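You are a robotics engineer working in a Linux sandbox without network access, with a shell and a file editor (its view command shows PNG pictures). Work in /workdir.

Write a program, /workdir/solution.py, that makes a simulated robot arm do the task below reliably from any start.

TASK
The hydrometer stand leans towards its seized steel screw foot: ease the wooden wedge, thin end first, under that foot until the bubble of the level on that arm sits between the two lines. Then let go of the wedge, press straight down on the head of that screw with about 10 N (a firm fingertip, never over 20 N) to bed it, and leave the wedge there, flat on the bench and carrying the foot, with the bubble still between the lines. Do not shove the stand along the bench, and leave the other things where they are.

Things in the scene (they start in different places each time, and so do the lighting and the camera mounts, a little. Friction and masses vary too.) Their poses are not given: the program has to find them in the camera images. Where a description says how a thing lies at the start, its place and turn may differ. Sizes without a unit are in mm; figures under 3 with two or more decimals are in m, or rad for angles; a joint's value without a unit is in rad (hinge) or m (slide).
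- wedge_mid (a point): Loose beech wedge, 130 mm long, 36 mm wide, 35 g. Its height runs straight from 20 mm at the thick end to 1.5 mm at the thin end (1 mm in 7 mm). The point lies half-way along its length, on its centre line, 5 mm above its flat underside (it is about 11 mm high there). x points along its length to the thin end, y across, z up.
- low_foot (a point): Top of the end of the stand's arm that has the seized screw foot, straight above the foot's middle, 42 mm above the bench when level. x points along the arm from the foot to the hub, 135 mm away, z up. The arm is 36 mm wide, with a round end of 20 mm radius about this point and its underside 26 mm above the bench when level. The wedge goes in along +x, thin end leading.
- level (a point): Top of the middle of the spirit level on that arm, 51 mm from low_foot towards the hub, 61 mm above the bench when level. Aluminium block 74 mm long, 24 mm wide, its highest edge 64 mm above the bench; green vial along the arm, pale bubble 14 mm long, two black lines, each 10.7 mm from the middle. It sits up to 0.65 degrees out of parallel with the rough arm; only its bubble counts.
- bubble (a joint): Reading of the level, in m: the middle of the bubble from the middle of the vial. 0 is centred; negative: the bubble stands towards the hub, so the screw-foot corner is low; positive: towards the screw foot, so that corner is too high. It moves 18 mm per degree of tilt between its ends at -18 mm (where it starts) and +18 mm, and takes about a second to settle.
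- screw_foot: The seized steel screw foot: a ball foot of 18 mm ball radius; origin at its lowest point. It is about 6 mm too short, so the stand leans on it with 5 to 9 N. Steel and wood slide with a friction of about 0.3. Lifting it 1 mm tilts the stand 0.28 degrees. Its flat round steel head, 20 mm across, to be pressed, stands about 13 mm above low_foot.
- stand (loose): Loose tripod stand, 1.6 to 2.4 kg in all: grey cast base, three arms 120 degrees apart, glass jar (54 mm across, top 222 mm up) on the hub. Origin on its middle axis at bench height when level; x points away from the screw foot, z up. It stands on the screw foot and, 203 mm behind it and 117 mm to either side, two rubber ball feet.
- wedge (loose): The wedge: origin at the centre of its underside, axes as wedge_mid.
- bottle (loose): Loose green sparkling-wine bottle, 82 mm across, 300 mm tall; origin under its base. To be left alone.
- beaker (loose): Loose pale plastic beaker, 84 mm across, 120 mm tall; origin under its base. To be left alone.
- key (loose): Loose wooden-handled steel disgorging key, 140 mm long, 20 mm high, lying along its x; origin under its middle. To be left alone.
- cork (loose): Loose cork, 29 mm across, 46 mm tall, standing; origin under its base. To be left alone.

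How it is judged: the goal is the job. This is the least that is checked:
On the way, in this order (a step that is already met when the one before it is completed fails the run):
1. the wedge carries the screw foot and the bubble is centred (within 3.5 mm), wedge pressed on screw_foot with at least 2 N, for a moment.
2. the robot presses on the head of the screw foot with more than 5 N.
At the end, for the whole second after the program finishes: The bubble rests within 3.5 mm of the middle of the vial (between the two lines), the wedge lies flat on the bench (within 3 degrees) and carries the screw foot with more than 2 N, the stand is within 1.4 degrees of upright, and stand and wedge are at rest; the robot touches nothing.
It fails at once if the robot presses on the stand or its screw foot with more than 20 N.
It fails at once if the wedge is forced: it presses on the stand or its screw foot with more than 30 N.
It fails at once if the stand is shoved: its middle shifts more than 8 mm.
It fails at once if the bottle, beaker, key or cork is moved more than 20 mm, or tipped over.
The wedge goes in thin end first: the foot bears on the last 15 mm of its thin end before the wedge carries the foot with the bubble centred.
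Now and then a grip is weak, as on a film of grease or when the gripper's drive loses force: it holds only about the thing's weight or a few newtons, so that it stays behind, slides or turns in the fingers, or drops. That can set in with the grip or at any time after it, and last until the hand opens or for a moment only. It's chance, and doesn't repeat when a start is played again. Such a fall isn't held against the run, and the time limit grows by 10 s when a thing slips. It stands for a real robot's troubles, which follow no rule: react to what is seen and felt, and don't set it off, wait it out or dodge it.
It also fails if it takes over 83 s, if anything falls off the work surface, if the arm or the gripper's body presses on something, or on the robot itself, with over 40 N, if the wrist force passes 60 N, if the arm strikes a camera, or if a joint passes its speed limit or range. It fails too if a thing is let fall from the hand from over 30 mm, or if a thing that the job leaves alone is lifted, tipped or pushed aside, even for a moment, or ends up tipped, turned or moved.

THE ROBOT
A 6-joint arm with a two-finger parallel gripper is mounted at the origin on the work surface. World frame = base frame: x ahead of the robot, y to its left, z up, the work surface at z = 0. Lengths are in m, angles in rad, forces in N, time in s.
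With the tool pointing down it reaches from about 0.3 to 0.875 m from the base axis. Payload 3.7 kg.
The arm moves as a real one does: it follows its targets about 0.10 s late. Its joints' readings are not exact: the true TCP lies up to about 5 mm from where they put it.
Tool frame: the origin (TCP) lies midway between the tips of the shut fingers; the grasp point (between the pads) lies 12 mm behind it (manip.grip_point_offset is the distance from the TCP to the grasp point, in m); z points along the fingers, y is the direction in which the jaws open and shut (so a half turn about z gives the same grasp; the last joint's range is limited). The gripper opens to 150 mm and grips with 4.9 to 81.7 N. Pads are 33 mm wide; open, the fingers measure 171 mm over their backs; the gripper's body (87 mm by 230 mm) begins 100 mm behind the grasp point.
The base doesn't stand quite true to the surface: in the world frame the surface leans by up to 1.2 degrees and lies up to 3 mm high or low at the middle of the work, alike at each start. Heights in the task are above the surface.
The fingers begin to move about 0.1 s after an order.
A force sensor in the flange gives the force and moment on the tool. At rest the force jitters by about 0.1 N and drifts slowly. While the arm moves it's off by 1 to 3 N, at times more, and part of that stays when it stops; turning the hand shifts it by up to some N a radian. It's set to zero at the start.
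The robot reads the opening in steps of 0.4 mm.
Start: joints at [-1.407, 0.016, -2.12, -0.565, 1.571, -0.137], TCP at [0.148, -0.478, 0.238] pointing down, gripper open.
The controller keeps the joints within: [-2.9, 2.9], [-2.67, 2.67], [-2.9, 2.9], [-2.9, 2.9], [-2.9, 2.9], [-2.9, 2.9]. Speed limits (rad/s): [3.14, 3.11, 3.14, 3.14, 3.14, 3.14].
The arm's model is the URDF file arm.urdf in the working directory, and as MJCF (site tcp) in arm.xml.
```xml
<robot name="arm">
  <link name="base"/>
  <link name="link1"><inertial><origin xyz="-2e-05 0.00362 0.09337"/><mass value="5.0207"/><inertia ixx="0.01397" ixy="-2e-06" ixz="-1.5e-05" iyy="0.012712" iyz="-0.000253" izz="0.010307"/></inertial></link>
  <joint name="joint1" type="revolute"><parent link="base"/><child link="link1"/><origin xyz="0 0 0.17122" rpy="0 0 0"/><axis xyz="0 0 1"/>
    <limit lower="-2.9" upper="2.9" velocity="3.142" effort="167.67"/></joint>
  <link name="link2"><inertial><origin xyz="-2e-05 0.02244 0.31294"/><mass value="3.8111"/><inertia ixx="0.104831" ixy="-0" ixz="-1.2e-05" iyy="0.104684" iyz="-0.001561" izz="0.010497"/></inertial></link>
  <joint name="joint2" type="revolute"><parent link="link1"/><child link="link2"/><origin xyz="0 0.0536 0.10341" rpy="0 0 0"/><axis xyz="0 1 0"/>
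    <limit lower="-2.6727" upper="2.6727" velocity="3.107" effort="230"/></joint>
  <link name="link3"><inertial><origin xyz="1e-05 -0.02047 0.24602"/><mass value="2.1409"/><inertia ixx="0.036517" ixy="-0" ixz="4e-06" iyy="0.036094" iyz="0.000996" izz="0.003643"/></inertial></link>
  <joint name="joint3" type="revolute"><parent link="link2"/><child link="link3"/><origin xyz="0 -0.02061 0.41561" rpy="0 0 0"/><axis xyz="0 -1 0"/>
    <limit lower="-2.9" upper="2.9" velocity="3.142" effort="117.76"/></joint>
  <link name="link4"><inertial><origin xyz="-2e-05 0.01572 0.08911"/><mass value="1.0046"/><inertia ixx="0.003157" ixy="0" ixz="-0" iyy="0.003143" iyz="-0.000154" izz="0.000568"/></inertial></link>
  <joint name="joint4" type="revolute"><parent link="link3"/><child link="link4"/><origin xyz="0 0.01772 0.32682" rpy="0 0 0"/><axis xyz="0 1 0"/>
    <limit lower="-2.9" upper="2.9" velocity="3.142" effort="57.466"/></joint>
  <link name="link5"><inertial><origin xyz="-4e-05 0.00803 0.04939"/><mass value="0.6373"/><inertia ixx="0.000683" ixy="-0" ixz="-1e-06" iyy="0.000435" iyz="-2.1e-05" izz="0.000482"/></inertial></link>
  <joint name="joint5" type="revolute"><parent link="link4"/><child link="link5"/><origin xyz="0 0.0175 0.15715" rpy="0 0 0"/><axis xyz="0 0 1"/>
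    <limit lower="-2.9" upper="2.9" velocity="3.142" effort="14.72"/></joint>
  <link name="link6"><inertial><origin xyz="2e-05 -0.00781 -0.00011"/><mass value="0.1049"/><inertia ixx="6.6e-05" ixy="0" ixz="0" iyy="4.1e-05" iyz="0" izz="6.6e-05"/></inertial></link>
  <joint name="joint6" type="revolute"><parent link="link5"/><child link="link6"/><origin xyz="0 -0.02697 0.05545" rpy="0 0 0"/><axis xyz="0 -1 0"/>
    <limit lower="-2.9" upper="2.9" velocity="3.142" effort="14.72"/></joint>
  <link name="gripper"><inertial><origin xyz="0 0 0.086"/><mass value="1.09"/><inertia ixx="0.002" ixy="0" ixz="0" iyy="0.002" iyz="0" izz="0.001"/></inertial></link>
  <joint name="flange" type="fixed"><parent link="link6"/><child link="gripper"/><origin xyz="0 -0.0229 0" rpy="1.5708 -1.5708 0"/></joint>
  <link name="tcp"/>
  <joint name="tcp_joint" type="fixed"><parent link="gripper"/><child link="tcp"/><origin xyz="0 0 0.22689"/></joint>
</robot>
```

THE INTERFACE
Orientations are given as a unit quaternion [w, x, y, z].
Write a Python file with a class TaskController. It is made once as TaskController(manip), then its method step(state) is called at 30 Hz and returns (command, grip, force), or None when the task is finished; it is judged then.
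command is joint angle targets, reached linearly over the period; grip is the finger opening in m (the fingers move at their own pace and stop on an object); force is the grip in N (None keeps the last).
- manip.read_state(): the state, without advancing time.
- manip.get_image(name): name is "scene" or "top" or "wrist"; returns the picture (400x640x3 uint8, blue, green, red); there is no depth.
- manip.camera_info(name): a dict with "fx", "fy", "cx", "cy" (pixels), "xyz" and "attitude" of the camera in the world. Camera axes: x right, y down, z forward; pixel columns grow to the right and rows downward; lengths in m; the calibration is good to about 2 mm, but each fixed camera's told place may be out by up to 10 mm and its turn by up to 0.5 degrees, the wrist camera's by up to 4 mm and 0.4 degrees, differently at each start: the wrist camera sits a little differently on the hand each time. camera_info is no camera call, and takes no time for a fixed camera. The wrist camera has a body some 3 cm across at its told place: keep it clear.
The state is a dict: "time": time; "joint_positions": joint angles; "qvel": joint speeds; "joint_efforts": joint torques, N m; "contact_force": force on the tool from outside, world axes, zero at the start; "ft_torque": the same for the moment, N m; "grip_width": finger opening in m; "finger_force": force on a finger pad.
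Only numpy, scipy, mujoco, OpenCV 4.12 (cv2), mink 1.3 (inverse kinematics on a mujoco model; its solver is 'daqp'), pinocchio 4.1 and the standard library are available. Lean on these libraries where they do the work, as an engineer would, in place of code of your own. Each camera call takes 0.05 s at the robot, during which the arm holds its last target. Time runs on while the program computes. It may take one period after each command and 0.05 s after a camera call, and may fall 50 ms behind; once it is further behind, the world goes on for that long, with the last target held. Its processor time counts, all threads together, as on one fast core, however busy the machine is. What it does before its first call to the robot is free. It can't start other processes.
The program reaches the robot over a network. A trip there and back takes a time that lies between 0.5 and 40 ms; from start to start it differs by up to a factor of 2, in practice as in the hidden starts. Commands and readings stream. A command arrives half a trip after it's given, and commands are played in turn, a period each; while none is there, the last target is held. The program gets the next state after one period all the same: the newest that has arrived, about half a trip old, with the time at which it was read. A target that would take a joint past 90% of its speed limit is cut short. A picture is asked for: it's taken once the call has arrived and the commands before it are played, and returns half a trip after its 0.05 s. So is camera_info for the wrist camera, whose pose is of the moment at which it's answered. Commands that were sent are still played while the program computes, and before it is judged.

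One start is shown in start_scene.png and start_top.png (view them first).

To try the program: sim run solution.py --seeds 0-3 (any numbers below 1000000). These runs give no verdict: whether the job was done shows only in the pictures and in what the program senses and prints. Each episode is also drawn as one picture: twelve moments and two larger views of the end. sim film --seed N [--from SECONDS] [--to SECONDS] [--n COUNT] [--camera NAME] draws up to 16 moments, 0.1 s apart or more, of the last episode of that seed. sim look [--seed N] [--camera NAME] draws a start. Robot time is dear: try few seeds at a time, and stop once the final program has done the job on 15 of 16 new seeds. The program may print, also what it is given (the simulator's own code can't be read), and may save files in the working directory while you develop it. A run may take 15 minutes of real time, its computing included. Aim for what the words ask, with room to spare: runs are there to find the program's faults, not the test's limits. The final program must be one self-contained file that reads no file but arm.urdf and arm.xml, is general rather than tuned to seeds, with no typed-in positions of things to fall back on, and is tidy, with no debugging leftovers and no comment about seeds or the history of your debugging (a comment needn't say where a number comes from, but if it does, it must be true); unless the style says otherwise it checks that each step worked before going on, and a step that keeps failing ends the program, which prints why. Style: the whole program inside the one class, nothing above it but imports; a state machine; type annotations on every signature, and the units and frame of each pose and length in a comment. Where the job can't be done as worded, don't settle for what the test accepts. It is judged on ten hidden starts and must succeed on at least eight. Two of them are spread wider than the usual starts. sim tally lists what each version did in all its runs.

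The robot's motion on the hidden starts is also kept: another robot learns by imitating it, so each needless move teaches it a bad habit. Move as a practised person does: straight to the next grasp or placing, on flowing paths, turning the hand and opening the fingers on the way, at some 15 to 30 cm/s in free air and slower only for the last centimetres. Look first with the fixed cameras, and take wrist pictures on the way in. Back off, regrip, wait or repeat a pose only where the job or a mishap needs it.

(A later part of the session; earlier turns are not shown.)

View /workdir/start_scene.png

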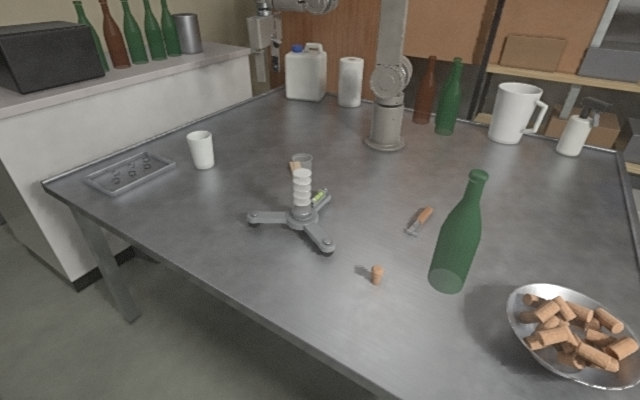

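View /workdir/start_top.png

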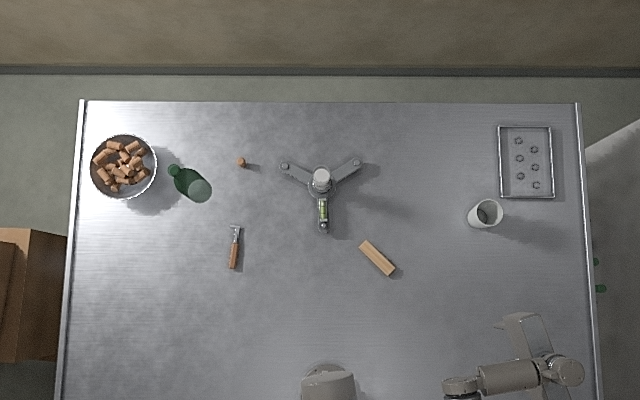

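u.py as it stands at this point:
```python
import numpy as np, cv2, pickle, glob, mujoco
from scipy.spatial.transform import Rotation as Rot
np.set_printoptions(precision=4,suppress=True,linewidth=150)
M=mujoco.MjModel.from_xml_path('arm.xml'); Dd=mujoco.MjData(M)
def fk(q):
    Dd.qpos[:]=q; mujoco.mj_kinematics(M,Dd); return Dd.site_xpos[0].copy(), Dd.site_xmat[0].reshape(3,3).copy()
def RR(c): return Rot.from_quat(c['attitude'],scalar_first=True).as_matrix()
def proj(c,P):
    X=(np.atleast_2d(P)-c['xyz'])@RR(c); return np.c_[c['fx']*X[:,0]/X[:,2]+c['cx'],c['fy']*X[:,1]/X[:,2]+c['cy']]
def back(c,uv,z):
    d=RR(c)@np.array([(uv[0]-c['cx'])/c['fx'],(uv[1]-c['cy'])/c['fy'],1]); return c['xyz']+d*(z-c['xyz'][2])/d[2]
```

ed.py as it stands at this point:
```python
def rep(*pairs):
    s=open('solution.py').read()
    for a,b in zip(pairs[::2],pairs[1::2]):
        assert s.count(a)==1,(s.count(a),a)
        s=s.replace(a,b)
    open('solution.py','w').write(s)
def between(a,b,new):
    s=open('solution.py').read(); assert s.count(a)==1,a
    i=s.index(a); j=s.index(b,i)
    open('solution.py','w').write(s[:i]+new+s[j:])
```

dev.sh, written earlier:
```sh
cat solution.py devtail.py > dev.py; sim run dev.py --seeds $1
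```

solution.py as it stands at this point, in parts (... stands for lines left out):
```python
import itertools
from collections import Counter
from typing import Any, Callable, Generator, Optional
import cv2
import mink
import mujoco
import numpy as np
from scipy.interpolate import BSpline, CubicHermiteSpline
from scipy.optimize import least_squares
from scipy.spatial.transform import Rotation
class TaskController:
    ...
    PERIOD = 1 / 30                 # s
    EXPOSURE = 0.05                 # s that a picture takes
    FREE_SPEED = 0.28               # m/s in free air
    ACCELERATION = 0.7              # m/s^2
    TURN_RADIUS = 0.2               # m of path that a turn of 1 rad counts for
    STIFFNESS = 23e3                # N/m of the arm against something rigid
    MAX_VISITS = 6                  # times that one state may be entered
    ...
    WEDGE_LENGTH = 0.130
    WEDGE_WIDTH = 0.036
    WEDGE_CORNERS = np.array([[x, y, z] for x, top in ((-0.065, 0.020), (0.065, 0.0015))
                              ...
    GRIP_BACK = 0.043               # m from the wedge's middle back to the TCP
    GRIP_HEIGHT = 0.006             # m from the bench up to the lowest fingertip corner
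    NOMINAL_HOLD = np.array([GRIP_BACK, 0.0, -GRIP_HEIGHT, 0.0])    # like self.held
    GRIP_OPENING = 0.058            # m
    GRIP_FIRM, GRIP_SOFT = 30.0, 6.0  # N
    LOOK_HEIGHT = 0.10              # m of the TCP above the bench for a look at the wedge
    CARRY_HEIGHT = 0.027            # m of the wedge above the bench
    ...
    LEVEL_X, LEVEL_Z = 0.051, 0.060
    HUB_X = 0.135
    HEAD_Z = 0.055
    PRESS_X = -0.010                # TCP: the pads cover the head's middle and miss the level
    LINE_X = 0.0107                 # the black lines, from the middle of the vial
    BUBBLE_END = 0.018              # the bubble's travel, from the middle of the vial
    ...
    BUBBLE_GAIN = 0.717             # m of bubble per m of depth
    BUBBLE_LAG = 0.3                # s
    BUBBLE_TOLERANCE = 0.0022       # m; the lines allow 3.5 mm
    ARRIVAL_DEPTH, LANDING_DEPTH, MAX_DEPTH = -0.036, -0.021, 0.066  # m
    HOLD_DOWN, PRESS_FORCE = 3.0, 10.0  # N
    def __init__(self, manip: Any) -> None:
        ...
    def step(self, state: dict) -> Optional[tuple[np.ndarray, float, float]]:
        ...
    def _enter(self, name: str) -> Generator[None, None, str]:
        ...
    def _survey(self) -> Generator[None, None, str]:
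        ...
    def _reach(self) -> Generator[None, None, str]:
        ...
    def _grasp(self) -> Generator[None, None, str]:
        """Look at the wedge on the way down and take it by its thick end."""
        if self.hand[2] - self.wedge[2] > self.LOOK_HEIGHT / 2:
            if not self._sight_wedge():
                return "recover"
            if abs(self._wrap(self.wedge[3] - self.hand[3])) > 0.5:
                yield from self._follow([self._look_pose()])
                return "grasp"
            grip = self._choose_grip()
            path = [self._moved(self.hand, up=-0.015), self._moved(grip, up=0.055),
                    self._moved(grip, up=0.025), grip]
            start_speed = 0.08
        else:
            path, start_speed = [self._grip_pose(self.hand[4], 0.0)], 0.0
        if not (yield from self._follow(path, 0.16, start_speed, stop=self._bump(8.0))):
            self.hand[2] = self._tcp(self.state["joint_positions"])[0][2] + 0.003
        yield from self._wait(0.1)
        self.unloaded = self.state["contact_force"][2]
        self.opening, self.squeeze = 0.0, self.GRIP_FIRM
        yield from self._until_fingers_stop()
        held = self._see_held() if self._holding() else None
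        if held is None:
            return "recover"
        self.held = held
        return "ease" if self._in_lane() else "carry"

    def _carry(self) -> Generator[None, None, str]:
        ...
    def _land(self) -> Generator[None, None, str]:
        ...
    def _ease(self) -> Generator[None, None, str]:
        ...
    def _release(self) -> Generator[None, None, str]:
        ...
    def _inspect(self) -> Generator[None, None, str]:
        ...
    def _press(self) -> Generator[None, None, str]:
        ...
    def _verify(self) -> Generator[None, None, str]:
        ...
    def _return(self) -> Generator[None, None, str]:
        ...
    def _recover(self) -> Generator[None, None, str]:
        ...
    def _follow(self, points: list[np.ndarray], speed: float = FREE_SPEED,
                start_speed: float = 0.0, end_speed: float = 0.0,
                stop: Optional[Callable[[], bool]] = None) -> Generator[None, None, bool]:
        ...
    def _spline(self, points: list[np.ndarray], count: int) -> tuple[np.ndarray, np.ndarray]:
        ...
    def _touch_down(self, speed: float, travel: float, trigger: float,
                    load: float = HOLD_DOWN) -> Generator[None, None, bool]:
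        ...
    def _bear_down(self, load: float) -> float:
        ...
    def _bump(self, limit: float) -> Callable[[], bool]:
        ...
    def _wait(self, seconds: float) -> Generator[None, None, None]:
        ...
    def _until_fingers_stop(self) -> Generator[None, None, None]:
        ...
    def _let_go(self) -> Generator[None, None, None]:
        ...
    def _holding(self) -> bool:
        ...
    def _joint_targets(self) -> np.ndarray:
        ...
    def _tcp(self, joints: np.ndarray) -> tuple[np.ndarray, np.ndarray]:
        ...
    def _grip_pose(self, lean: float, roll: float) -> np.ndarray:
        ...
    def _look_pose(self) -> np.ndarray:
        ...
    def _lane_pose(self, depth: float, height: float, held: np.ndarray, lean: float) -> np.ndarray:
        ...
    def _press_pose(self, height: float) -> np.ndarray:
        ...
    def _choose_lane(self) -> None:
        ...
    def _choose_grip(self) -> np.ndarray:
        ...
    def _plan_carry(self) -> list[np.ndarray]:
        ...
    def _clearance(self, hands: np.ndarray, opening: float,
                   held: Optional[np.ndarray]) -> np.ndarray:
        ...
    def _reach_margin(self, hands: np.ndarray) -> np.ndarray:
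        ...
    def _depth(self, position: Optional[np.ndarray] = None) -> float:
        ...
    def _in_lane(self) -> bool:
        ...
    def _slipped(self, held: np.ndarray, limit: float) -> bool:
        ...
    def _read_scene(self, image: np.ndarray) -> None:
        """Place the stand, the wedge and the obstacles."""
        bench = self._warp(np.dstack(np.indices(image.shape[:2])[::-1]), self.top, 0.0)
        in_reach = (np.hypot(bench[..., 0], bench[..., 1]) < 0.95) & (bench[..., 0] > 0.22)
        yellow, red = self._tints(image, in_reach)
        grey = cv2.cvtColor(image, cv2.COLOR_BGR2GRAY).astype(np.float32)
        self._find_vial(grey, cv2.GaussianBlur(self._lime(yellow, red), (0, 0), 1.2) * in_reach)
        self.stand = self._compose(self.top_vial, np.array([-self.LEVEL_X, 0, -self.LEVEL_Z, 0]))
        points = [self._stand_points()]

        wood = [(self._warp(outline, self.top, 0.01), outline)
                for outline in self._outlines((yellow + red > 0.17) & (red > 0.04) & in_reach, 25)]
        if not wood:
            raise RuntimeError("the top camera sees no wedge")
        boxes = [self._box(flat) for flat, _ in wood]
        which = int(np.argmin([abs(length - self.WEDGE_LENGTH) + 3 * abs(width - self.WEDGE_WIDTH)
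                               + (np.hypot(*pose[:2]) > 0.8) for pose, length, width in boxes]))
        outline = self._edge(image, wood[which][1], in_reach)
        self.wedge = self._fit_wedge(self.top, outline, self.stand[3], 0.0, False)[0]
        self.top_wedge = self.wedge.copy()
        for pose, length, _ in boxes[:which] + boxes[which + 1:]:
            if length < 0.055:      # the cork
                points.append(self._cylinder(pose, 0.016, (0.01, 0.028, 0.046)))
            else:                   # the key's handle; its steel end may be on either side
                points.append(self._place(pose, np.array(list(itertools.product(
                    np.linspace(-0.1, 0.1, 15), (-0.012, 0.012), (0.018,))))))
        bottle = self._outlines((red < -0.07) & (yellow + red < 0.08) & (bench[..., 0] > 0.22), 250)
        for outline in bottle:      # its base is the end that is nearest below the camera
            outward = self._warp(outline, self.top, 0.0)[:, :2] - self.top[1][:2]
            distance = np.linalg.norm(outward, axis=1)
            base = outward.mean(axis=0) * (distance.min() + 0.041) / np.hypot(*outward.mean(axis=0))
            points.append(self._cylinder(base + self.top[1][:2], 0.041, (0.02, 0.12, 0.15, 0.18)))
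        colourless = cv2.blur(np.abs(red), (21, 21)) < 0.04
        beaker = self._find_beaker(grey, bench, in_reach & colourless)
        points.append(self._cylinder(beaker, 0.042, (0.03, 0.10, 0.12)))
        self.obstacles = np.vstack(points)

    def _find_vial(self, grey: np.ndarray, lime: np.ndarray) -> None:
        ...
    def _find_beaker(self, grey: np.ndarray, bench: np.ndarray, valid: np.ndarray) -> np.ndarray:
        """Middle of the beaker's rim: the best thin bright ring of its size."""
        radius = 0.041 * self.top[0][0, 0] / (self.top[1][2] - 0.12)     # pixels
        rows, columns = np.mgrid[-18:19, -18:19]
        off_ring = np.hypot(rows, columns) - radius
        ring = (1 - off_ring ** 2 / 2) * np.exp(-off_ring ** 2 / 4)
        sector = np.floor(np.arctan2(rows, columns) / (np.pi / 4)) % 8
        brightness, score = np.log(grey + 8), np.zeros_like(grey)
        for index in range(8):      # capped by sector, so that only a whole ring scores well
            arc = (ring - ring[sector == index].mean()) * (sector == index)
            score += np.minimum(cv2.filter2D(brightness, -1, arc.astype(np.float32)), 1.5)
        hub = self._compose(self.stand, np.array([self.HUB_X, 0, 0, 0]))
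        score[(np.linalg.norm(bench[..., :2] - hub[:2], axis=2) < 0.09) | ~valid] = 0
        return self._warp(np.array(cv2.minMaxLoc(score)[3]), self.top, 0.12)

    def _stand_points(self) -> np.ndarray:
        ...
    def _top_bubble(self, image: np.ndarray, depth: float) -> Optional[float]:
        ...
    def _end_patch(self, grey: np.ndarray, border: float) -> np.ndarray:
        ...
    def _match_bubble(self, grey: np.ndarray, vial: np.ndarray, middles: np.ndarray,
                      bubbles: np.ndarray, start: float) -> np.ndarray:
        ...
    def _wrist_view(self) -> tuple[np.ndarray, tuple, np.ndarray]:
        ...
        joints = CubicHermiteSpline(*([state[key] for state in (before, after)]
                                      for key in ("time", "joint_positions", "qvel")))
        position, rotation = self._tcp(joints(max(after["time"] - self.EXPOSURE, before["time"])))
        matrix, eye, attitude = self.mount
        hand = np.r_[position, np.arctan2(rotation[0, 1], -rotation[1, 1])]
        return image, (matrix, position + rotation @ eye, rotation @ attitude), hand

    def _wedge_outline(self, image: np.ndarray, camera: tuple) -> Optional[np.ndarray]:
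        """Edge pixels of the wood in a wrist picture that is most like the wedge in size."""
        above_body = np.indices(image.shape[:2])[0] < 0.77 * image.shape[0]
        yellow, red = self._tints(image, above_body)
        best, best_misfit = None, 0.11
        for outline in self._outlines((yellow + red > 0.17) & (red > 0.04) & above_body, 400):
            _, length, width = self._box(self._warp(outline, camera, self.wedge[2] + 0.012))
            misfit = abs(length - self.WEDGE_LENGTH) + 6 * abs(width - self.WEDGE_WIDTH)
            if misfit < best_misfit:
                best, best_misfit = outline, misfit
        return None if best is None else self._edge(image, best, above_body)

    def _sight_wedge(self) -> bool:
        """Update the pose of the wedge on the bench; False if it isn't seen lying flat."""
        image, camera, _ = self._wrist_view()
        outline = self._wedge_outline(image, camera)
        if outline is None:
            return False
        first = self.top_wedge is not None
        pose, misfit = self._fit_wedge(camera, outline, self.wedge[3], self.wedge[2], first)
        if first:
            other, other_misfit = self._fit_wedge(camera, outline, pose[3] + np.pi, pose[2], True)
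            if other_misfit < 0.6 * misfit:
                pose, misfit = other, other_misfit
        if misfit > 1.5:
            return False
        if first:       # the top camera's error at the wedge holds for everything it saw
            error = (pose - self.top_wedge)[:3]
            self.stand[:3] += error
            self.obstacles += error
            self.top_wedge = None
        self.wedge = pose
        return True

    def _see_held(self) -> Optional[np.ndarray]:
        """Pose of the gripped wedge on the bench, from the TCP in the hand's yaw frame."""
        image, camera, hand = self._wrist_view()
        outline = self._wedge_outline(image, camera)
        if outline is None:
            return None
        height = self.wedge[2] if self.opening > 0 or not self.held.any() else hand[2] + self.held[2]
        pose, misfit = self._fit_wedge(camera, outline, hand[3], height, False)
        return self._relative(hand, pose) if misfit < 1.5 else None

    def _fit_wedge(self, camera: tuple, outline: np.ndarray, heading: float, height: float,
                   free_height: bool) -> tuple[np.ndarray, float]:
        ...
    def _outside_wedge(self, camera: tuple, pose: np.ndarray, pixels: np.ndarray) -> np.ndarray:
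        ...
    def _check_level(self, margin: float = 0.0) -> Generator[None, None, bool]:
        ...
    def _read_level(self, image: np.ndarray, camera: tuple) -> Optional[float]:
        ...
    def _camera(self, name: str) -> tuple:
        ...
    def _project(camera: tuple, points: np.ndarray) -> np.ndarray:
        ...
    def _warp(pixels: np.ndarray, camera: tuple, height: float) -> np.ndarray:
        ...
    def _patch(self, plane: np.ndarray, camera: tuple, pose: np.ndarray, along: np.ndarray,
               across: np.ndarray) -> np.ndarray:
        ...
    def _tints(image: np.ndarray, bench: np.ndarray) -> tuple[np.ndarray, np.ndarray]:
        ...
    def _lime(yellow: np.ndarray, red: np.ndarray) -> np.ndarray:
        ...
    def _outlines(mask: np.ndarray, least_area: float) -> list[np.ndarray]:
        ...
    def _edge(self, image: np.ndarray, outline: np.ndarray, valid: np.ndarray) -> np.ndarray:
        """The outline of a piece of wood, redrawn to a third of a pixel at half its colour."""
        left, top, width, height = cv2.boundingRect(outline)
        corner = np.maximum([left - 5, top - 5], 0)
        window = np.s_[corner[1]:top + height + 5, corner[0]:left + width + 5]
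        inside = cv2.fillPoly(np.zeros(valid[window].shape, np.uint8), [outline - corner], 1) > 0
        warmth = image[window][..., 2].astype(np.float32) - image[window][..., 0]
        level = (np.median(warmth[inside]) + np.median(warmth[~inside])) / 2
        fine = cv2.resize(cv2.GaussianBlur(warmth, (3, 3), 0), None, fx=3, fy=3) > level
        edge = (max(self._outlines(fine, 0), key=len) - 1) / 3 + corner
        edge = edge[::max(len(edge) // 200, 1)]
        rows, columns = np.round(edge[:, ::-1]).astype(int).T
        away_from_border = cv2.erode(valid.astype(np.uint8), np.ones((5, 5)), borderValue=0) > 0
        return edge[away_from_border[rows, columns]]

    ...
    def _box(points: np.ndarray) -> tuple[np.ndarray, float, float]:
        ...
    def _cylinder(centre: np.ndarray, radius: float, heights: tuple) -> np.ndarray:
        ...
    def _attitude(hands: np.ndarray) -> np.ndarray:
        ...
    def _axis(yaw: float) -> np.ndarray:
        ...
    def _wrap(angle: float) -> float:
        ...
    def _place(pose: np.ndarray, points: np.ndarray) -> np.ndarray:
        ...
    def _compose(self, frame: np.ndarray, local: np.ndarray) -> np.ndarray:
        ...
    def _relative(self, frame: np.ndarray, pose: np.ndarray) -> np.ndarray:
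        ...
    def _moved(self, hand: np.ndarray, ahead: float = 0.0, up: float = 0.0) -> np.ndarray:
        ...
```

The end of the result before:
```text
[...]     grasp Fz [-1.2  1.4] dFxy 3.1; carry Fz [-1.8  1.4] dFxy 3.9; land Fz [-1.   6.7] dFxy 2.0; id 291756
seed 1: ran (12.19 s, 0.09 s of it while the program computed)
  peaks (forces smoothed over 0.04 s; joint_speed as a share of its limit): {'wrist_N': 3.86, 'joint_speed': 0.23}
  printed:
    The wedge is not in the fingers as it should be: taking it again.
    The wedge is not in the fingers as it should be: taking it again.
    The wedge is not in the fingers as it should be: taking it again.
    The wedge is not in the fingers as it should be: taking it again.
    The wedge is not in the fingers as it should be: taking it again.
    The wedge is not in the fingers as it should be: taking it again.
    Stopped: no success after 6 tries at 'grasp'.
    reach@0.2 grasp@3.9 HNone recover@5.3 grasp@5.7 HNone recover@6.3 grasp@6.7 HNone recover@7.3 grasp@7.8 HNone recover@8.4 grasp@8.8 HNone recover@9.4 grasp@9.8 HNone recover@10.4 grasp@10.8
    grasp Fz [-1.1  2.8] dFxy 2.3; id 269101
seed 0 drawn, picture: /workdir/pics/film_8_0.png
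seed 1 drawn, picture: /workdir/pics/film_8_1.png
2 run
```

```bash
cd /workdir; cat > t5.py <<'E'
from u import *
from solution import TaskController as T
I=[]
for k in (291756,269101):
    R=pickle.load(open(f'd/r_{k}.pk','rb')); t=T(None)
    for p in [p for p in R['P'] if p['n']=='wrist'][:3]:
        t.wedge=p['wedge']; im=p['im'].copy(); o=t._wedge_outline(im,p['cam'])
        print(p['state'],p['tcp'],None if o is None else t._fit_wedge(p['cam'],o,p['tcp'][3],t.wedge[2],False))
        if o is not None:
            for u in o.round().astype(int): im[u[1],u[0]]=(0,0,255)
        I.append(cv2.resize(im[:330,150:480],None,fx=2,fy=2))
cv2.imwrite('m.png',np.vstack([np.hstack(I[:3]),np.hstack(I[3:])]))
E
python3 t5.py
```

View /workdir/m.png

```text
grasp [ 0.4692 -0.3054  0.1162 -0.6681] (array([ 0.4927, -0.3307,  0.    , -0.6657]), 0.580930045494739)
grasp [ 0.4592 -0.3043  0.0015 -0.6654] (array([ 0.4924, -0.3322, -0.0052, -0.6573]), 0.4377122611758182)
land [ 0.3976 -0.0013  0.0002 -0.2246] None
grasp [0.4933 0.2834 0.1153 0.2808] (array([0.5365, 0.2783, 0.    , 0.2814]), 0.6571501705841456)
grasp [0.496  0.2664 0.0004 0.2817] None
recover [0.496  0.2663 0.0004 0.2816] (array([ 0.5372,  0.2802, -0.0085,  0.2823]), 0.5214123682727312)
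```

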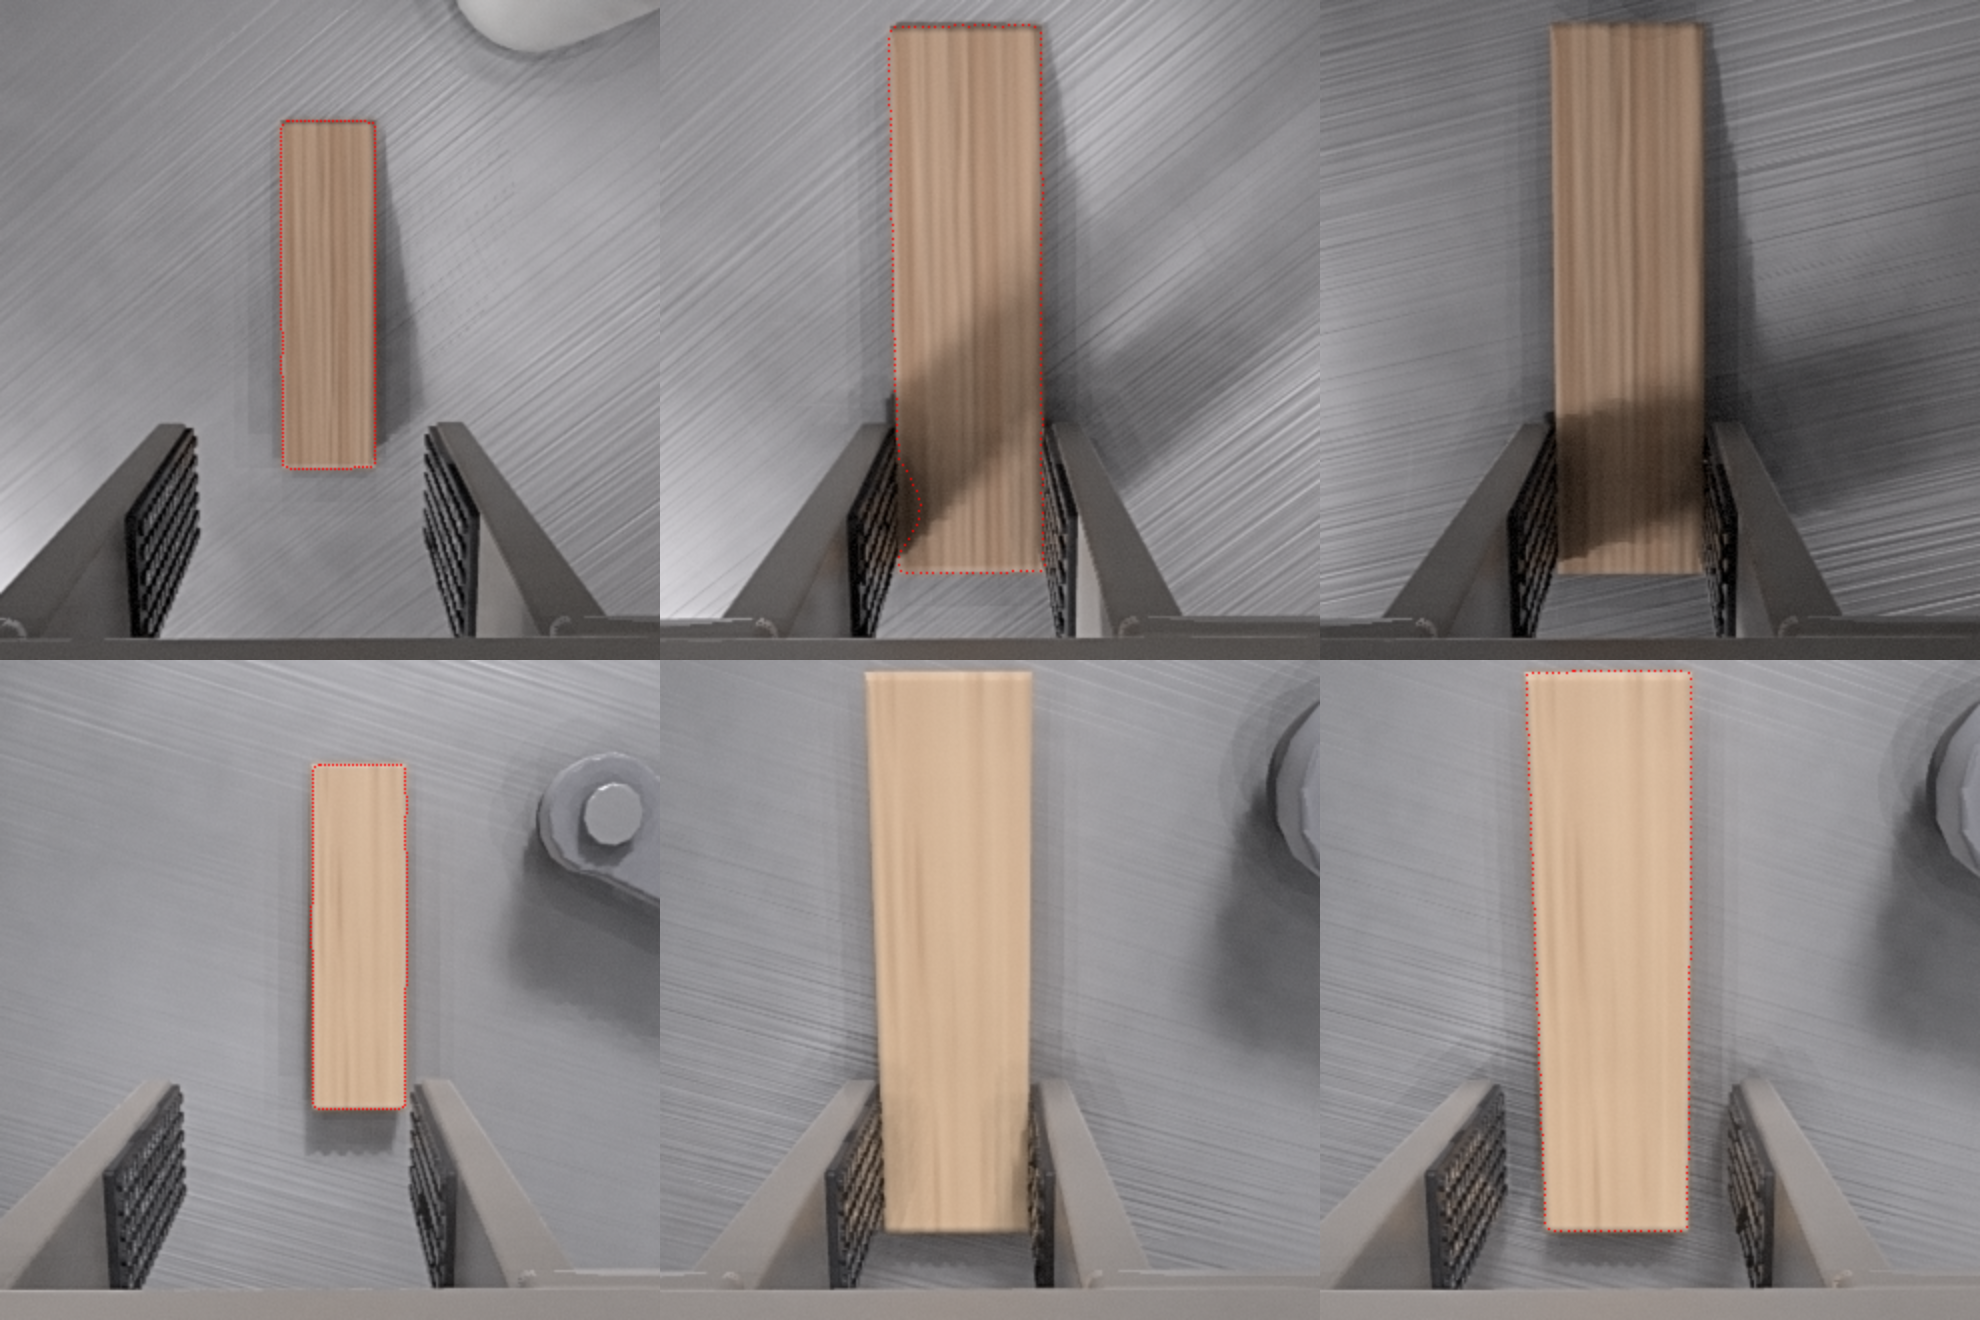

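```bash
cd /workdir; cat > t6.py <<'E'
from u import *
from solution import TaskController as T
I=[]
for k,j in ((291756,2),(269101,1)):
    R=pickle.load(open(f'd/r_{k}.pk','rb')); t=T(None)
    p=[p for p in R['P'] if p['n']=='wrist'][j]; im=p['im']
    y,r=t._tints(im,np.ones((400,640),bool))
    f=cv2.GaussianBlur(im.astype(np.float32),(0,0),1); w=f[...,2]-f[...,0]; 
    w2=w/(f[...,1]+40)
    I.append(np.hstack([cv2.resize(cv2.applyColorMap(np.clip(a[120:330,200:400]*255,0,255).astype(np.uint8),cv2.COLORMAP_TURBO),None,fx=3,fy=3) for a in ((y+r)/.5,w/70,w2/.35)]))
cv2.imwrite('m.png',np.vstack(I))
E
python3 t6.py
```

View /workdir/m.png

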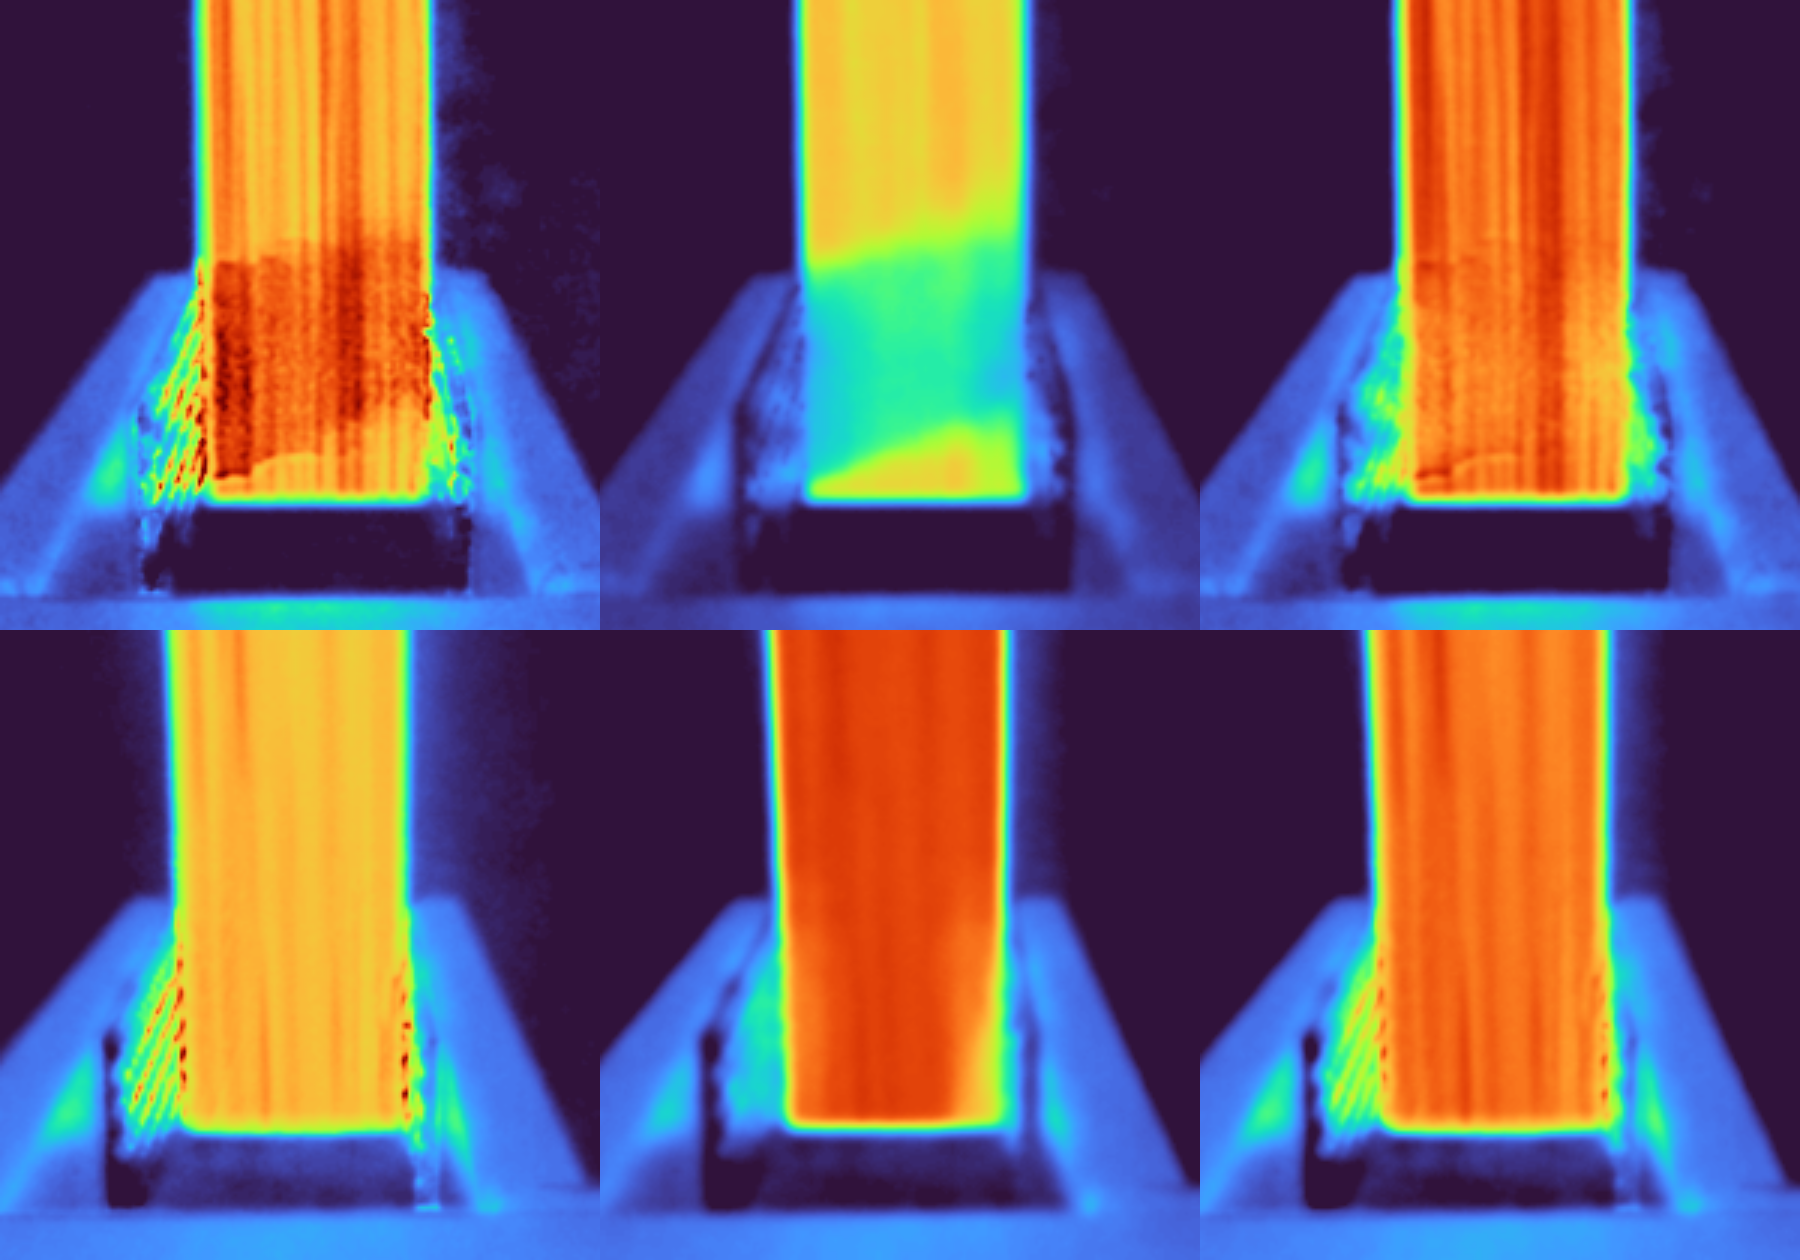

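```bash
cd /workdir; cat > e4.py <<'E'
from ed import *
between('    def _wedge_outline','    def _sight_wedge','''    def _wedge_outline(self, image: np.ndarray, camera: tuple) -> Optional[np.ndarray]:
        """Edge pixels of the wood in a wrist picture that is most like the wedge in size."""
        clear = self._clear_of_gripper(image.shape[:2])
        yellow, red = self._tints(image, clear)
        best, best_misfit = None, 0.12
        for outline in self._outlines((yellow + red > 0.17) & (red > 0.04) & clear, 400):
            _, length, width = self._box(self._warp(outline, camera, self.wedge[2] + 0.012))
            misfit = abs(length - self.WEDGE_LENGTH) + 6 * abs(width - self.WEDGE_WIDTH)
            if misfit < best_misfit:
                best, best_misfit = outline, misfit
        return None if best is None else self._edge(image, best, clear)

    def _clear_of_gripper(self, shape: tuple) -> np.ndarray:
        """Mask of the wrist picture without the gripper, whose pads mirror the wood's colour."""
        mask = np.ones(shape, np.uint8)
        mask[round(0.77 * shape[0]):] = 0
        inner = self.state["grip_width"] / 2 - 0.006
        for side in (-1, 1):
            finger = np.array(list(itertools.product(       # m, tool frame
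                (-0.022, 0.022), (side * inner, side * (inner + 0.022)), (-0.1, 0.0))))
            pixels = self._project(self.mount, finger).astype(np.int32)
            cv2.fillConvexPoly(mask, cv2.convexHull(pixels), 0)
        return mask > 0

''')
between('        warmth = image[window]','        edge = (max(','''        blue, green, red = cv2.split(cv2.GaussianBlur(image[window].astype(np.float32), (5, 5), 0))
        warmth = (red - blue) / (green + 40)
        level = (np.median(warmth[inside]) + np.median(warmth[~inside])) / 2
        fine = cv2.resize(np.where(valid[window], warmth, 0), None, fx=3, fy=3) > level
''')
rep('''        height = self.wedge[2] if self.opening > 0 or not self.held.any() else hand[2] + self.held[2]
        pose, misfit = self._fit_wedge(camera, outline, hand[3], height, False)
''','''        pose, misfit = self._fit_wedge(camera, outline, hand[3], hand[2] + self.held[2], False)
''',
'''        yield from self._until_fingers_stop()
''','''        yield from self._until_fingers_stop()
        self.held[2] = self.wedge[2] - self.hand[2]
''',
'''            score += np.minimum(cv2.filter2D(brightness, -1, arc.astype(np.float32)), 1.5)
''','''            score += np.minimum(cv2.filter2D(brightness, -1, arc.astype(np.float32)), 1.5)
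        score += 8 * (cv2.blur(brightness, (25, 25)) - cv2.blur(brightness, (75, 75)))  # it is pale
''','0.95) &','0.92) &')
E
python3 e4.py; OMP_NUM_THREADS=1 python3 t3.py 0 1 7 | grep -E '^b[xy]'
sed -i "s/t.wedge=p\['wedge'\];/t.wedge=p['wedge']; t.mount=R['mount']; L=np.array([l for n,l in R['L']]); t.state={'grip_width':np.interp(p['t'],L[:,0],L[:,13])};/; s/t.wedge\[2\],False))/t.wedge[2],True))/" t5.py; python3 t5.py
```

View /workdir/m.png

```text
bx [0.2629 0.5166 0.5412 0.5971 0.6444 0.6659 0.6823] [210.  95.   3.  72.  58.   6.] [0.2629 0.315  0.4081 0.5106 0.5138 0.5166]
by [-0.5684 -0.5339 -0.5184 -0.4853 -0.4508 -0.4261  0.7709] [  5.  81. 231. 209. 220.  35.] [-0.5684 -0.5443 -0.5396 -0.5346 -0.5342 -0.534 ]
grasp [ 0.4692 -0.3054  0.1162 -0.6681] (array([ 0.4926, -0.3309, -0.0037, -0.6639]), 0.1704957026337297)
grasp [ 0.4592 -0.3043  0.0015 -0.6654] (array([ 0.4923, -0.3323, -0.0052, -0.6572]), 0.604048445779199)
land [ 0.3976 -0.0013  0.0002 -0.2246] (array([ 0.4393, -0.0129, -0.0057, -0.2185]), 0.45897516223891444)
grasp [0.4933 0.2834 0.1153 0.2808] (array([ 0.5369,  0.2784, -0.006 ,  0.2777]), 0.3489772569339493)
grasp [0.496  0.2664 0.0004 0.2817] (array([ 0.5366,  0.2801, -0.007 ,  0.2825]), 0.5790982462549437)
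recover [0.496  0.2663 0.0004 0.2816] (array([ 0.5372,  0.28  , -0.0041,  0.2825]), 0.17901218502953498)
```

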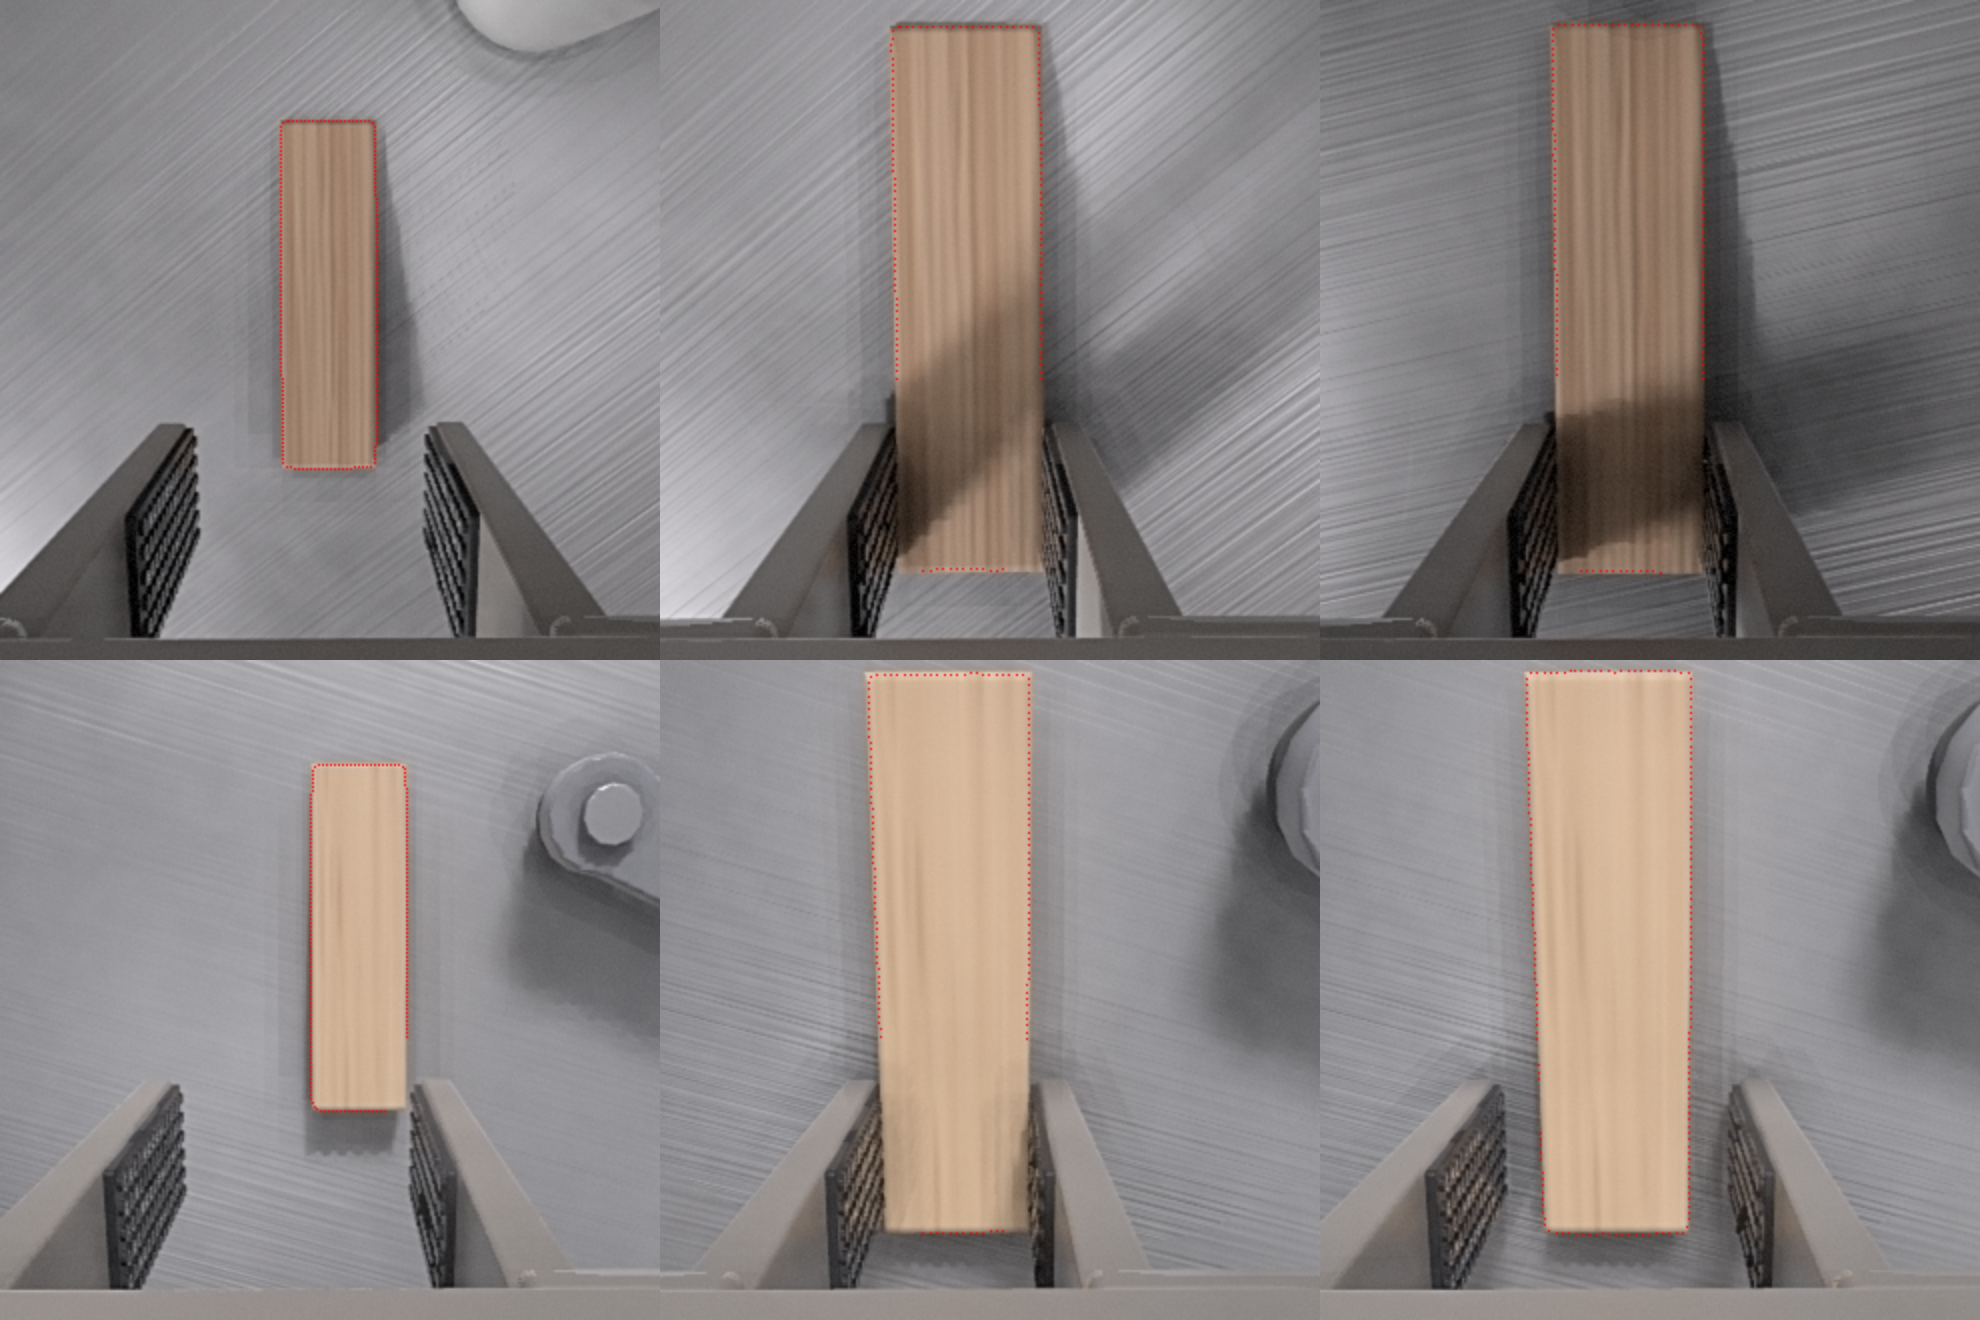

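```bash
cd /workdir; cat > e5.py <<'E'
from ed import *
rep('''        score += 8 * (cv2.blur(brightness, (25, 25)) - cv2.blur(brightness, (75, 75)))  # it is pale
''','','''        colourless = cv2.blur(np.abs(red), (21, 21)) < 0.04
        beaker = self._find_beaker(grey, bench, in_reach & colourless)
''','''        beaker = self._find_beaker(grey, bench, in_reach & (cv2.blur(red, (21, 21)) < 0.05))
''','np.median(warmth[~inside])','np.median(warmth[~inside & valid[window]])')
E
python3 e5.py; OMP_NUM_THREADS=1 python3 t3.py 0 1 7 | grep -E '^b[xy]'; sh dev.sh 0-1
```

```text
bx [0.5106 0.5235 0.5498 0.5974 0.6442 0.6659 0.6823] [ 72.  58.   6. 215.  59. 179.] [0.5106 0.5138 0.5166 0.5167 0.5201 0.523 ]
by [-0.5443 -0.5335 -0.5183 -0.4855 -0.4516 -0.4346 -0.4205] [ 81. 231. 209. 220.  35. 141.] [-0.5443 -0.5396 -0.5346 -0.5342 -0.5342 -0.5336]
seed 0: ran (17.72 s, 0.1 s of it while the program computed)
  peaks (forces smoothed over 0.04 s; joint_speed as a share of its limit): {'wrist_N': 18.18, 'joint_speed': 0.29}
  printed:
    carry hand [ 0.4588 -0.3045  0.0022 -0.6646  0.      0.    ] held [ 0.043  -0.0017 -0.006   0.0088] wz -0.0038
    ease hand [ 0.398  -0.0011  0.0017 -0.2254  0.015   0.    ] held [ 0.0432 -0.002  -0.006   0.0048] wz -0.0043
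    level -1.1 stand fix [ 0.4 -4.5 -0.  17.3] depth 21.4 aside -3.6
    level -1.7 stand fix [ 0.4  0.1  0.  -2.9] depth 21.0 aside -3.5
    Done: the wedge carries the foot, the screw is bedded and the bubble is centred.
    reach@0.2 grasp@2.1 H43.0 carry@3.5 land@5.5 H0.1 ease@6.8 H-0.7 (1:-17.8) (5:-16.8) H-0.7 (9:-12.0) (12:-9.8) (16:-7.8) H-0.7 (19:-4.2) (20:-3.0) (20:-2.0) H-0.7 release@10.8 inspect@12.0 press@12.0 verify@16.3
    grasp Fz [-0.7  1.9] dFxy 1.7; carry Fz [-1.8  1.4] dFxy 4.0; land Fz [-0.9  7. ] dFxy 2.2; ease Fz [ 0.  14.8] dFxy 12.0; press Fz [-2.   8.8] dFxy 5.5; id 291756
seed 1: ran (21.38 s, 0.14 s of it while the program computed)
  peaks (forces smoothed over 0.04 s; joint_speed as a share of its limit): {'wrist_N': 17.52, 'joint_speed': 0.23}
  printed:
    carry hand [0.4955 0.2667 0.0036 0.2774 0.1745 0.    ] held [ 0.0435  0.0019 -0.0089  0.0044] wz -0.0053
    ease hand [ 0.3347 -0.0202  0.0039  0.3779  0.1895  0.    ] held [ 0.0435  0.002  -0.0089 -0.0026] wz -0.005
    The wedge is not in the fingers as it should be: taking it again.
    ease hand [ 0.3514 -0.0115  0.0041  0.3773  0.1895  0.    ] held [ 0.0428  0.0015 -0.0091 -0.0107] wz -0.005
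    level -0.9 stand fix [  2.8  -0.1   0.  -13.9] depth 34.2 aside -0.8
    level -1.6 stand fix [-0.6 -0.4  0.   9. ] depth 34.9 aside -1.2
    Done: the wedge carries the foot, the screw is bedded and the bubble is centred.
    reach@0.2 grasp@3.9 H43.5 carry@5.3 land@7.5 H-0.0 ease@8.7 H-7.3 recover@9.9 grasp@10.3 H-0.7 ease@11.0 H-0.9 (7:-17.2) (11:-17.2) H-0.9 (15:-16.8) (18:-15.6) (22:-13.8) H-0.9 (26:-) (29:-) (32:-) (34:-) (35:-) (35:-) H-0.9 release@15.3 inspect@16.5 press@16.5 verify@20.0
    grasp Fz [-0.4  3.4] dFxy 2.0; carry Fz [-2.3  0.7] dFxy 2.3; land Fz [-1.4  6.8] dFxy 2.6; ease Fz [-1.6 16.7] dFxy 12.5; press Fz [-2.5  9.3] dFxy 4.8; id 269101
seed 0 drawn, picture: /workdir/pics/film_10_0.png
seed 1 drawn, picture: /workdir/pics/film_10_1.png
2 run
```

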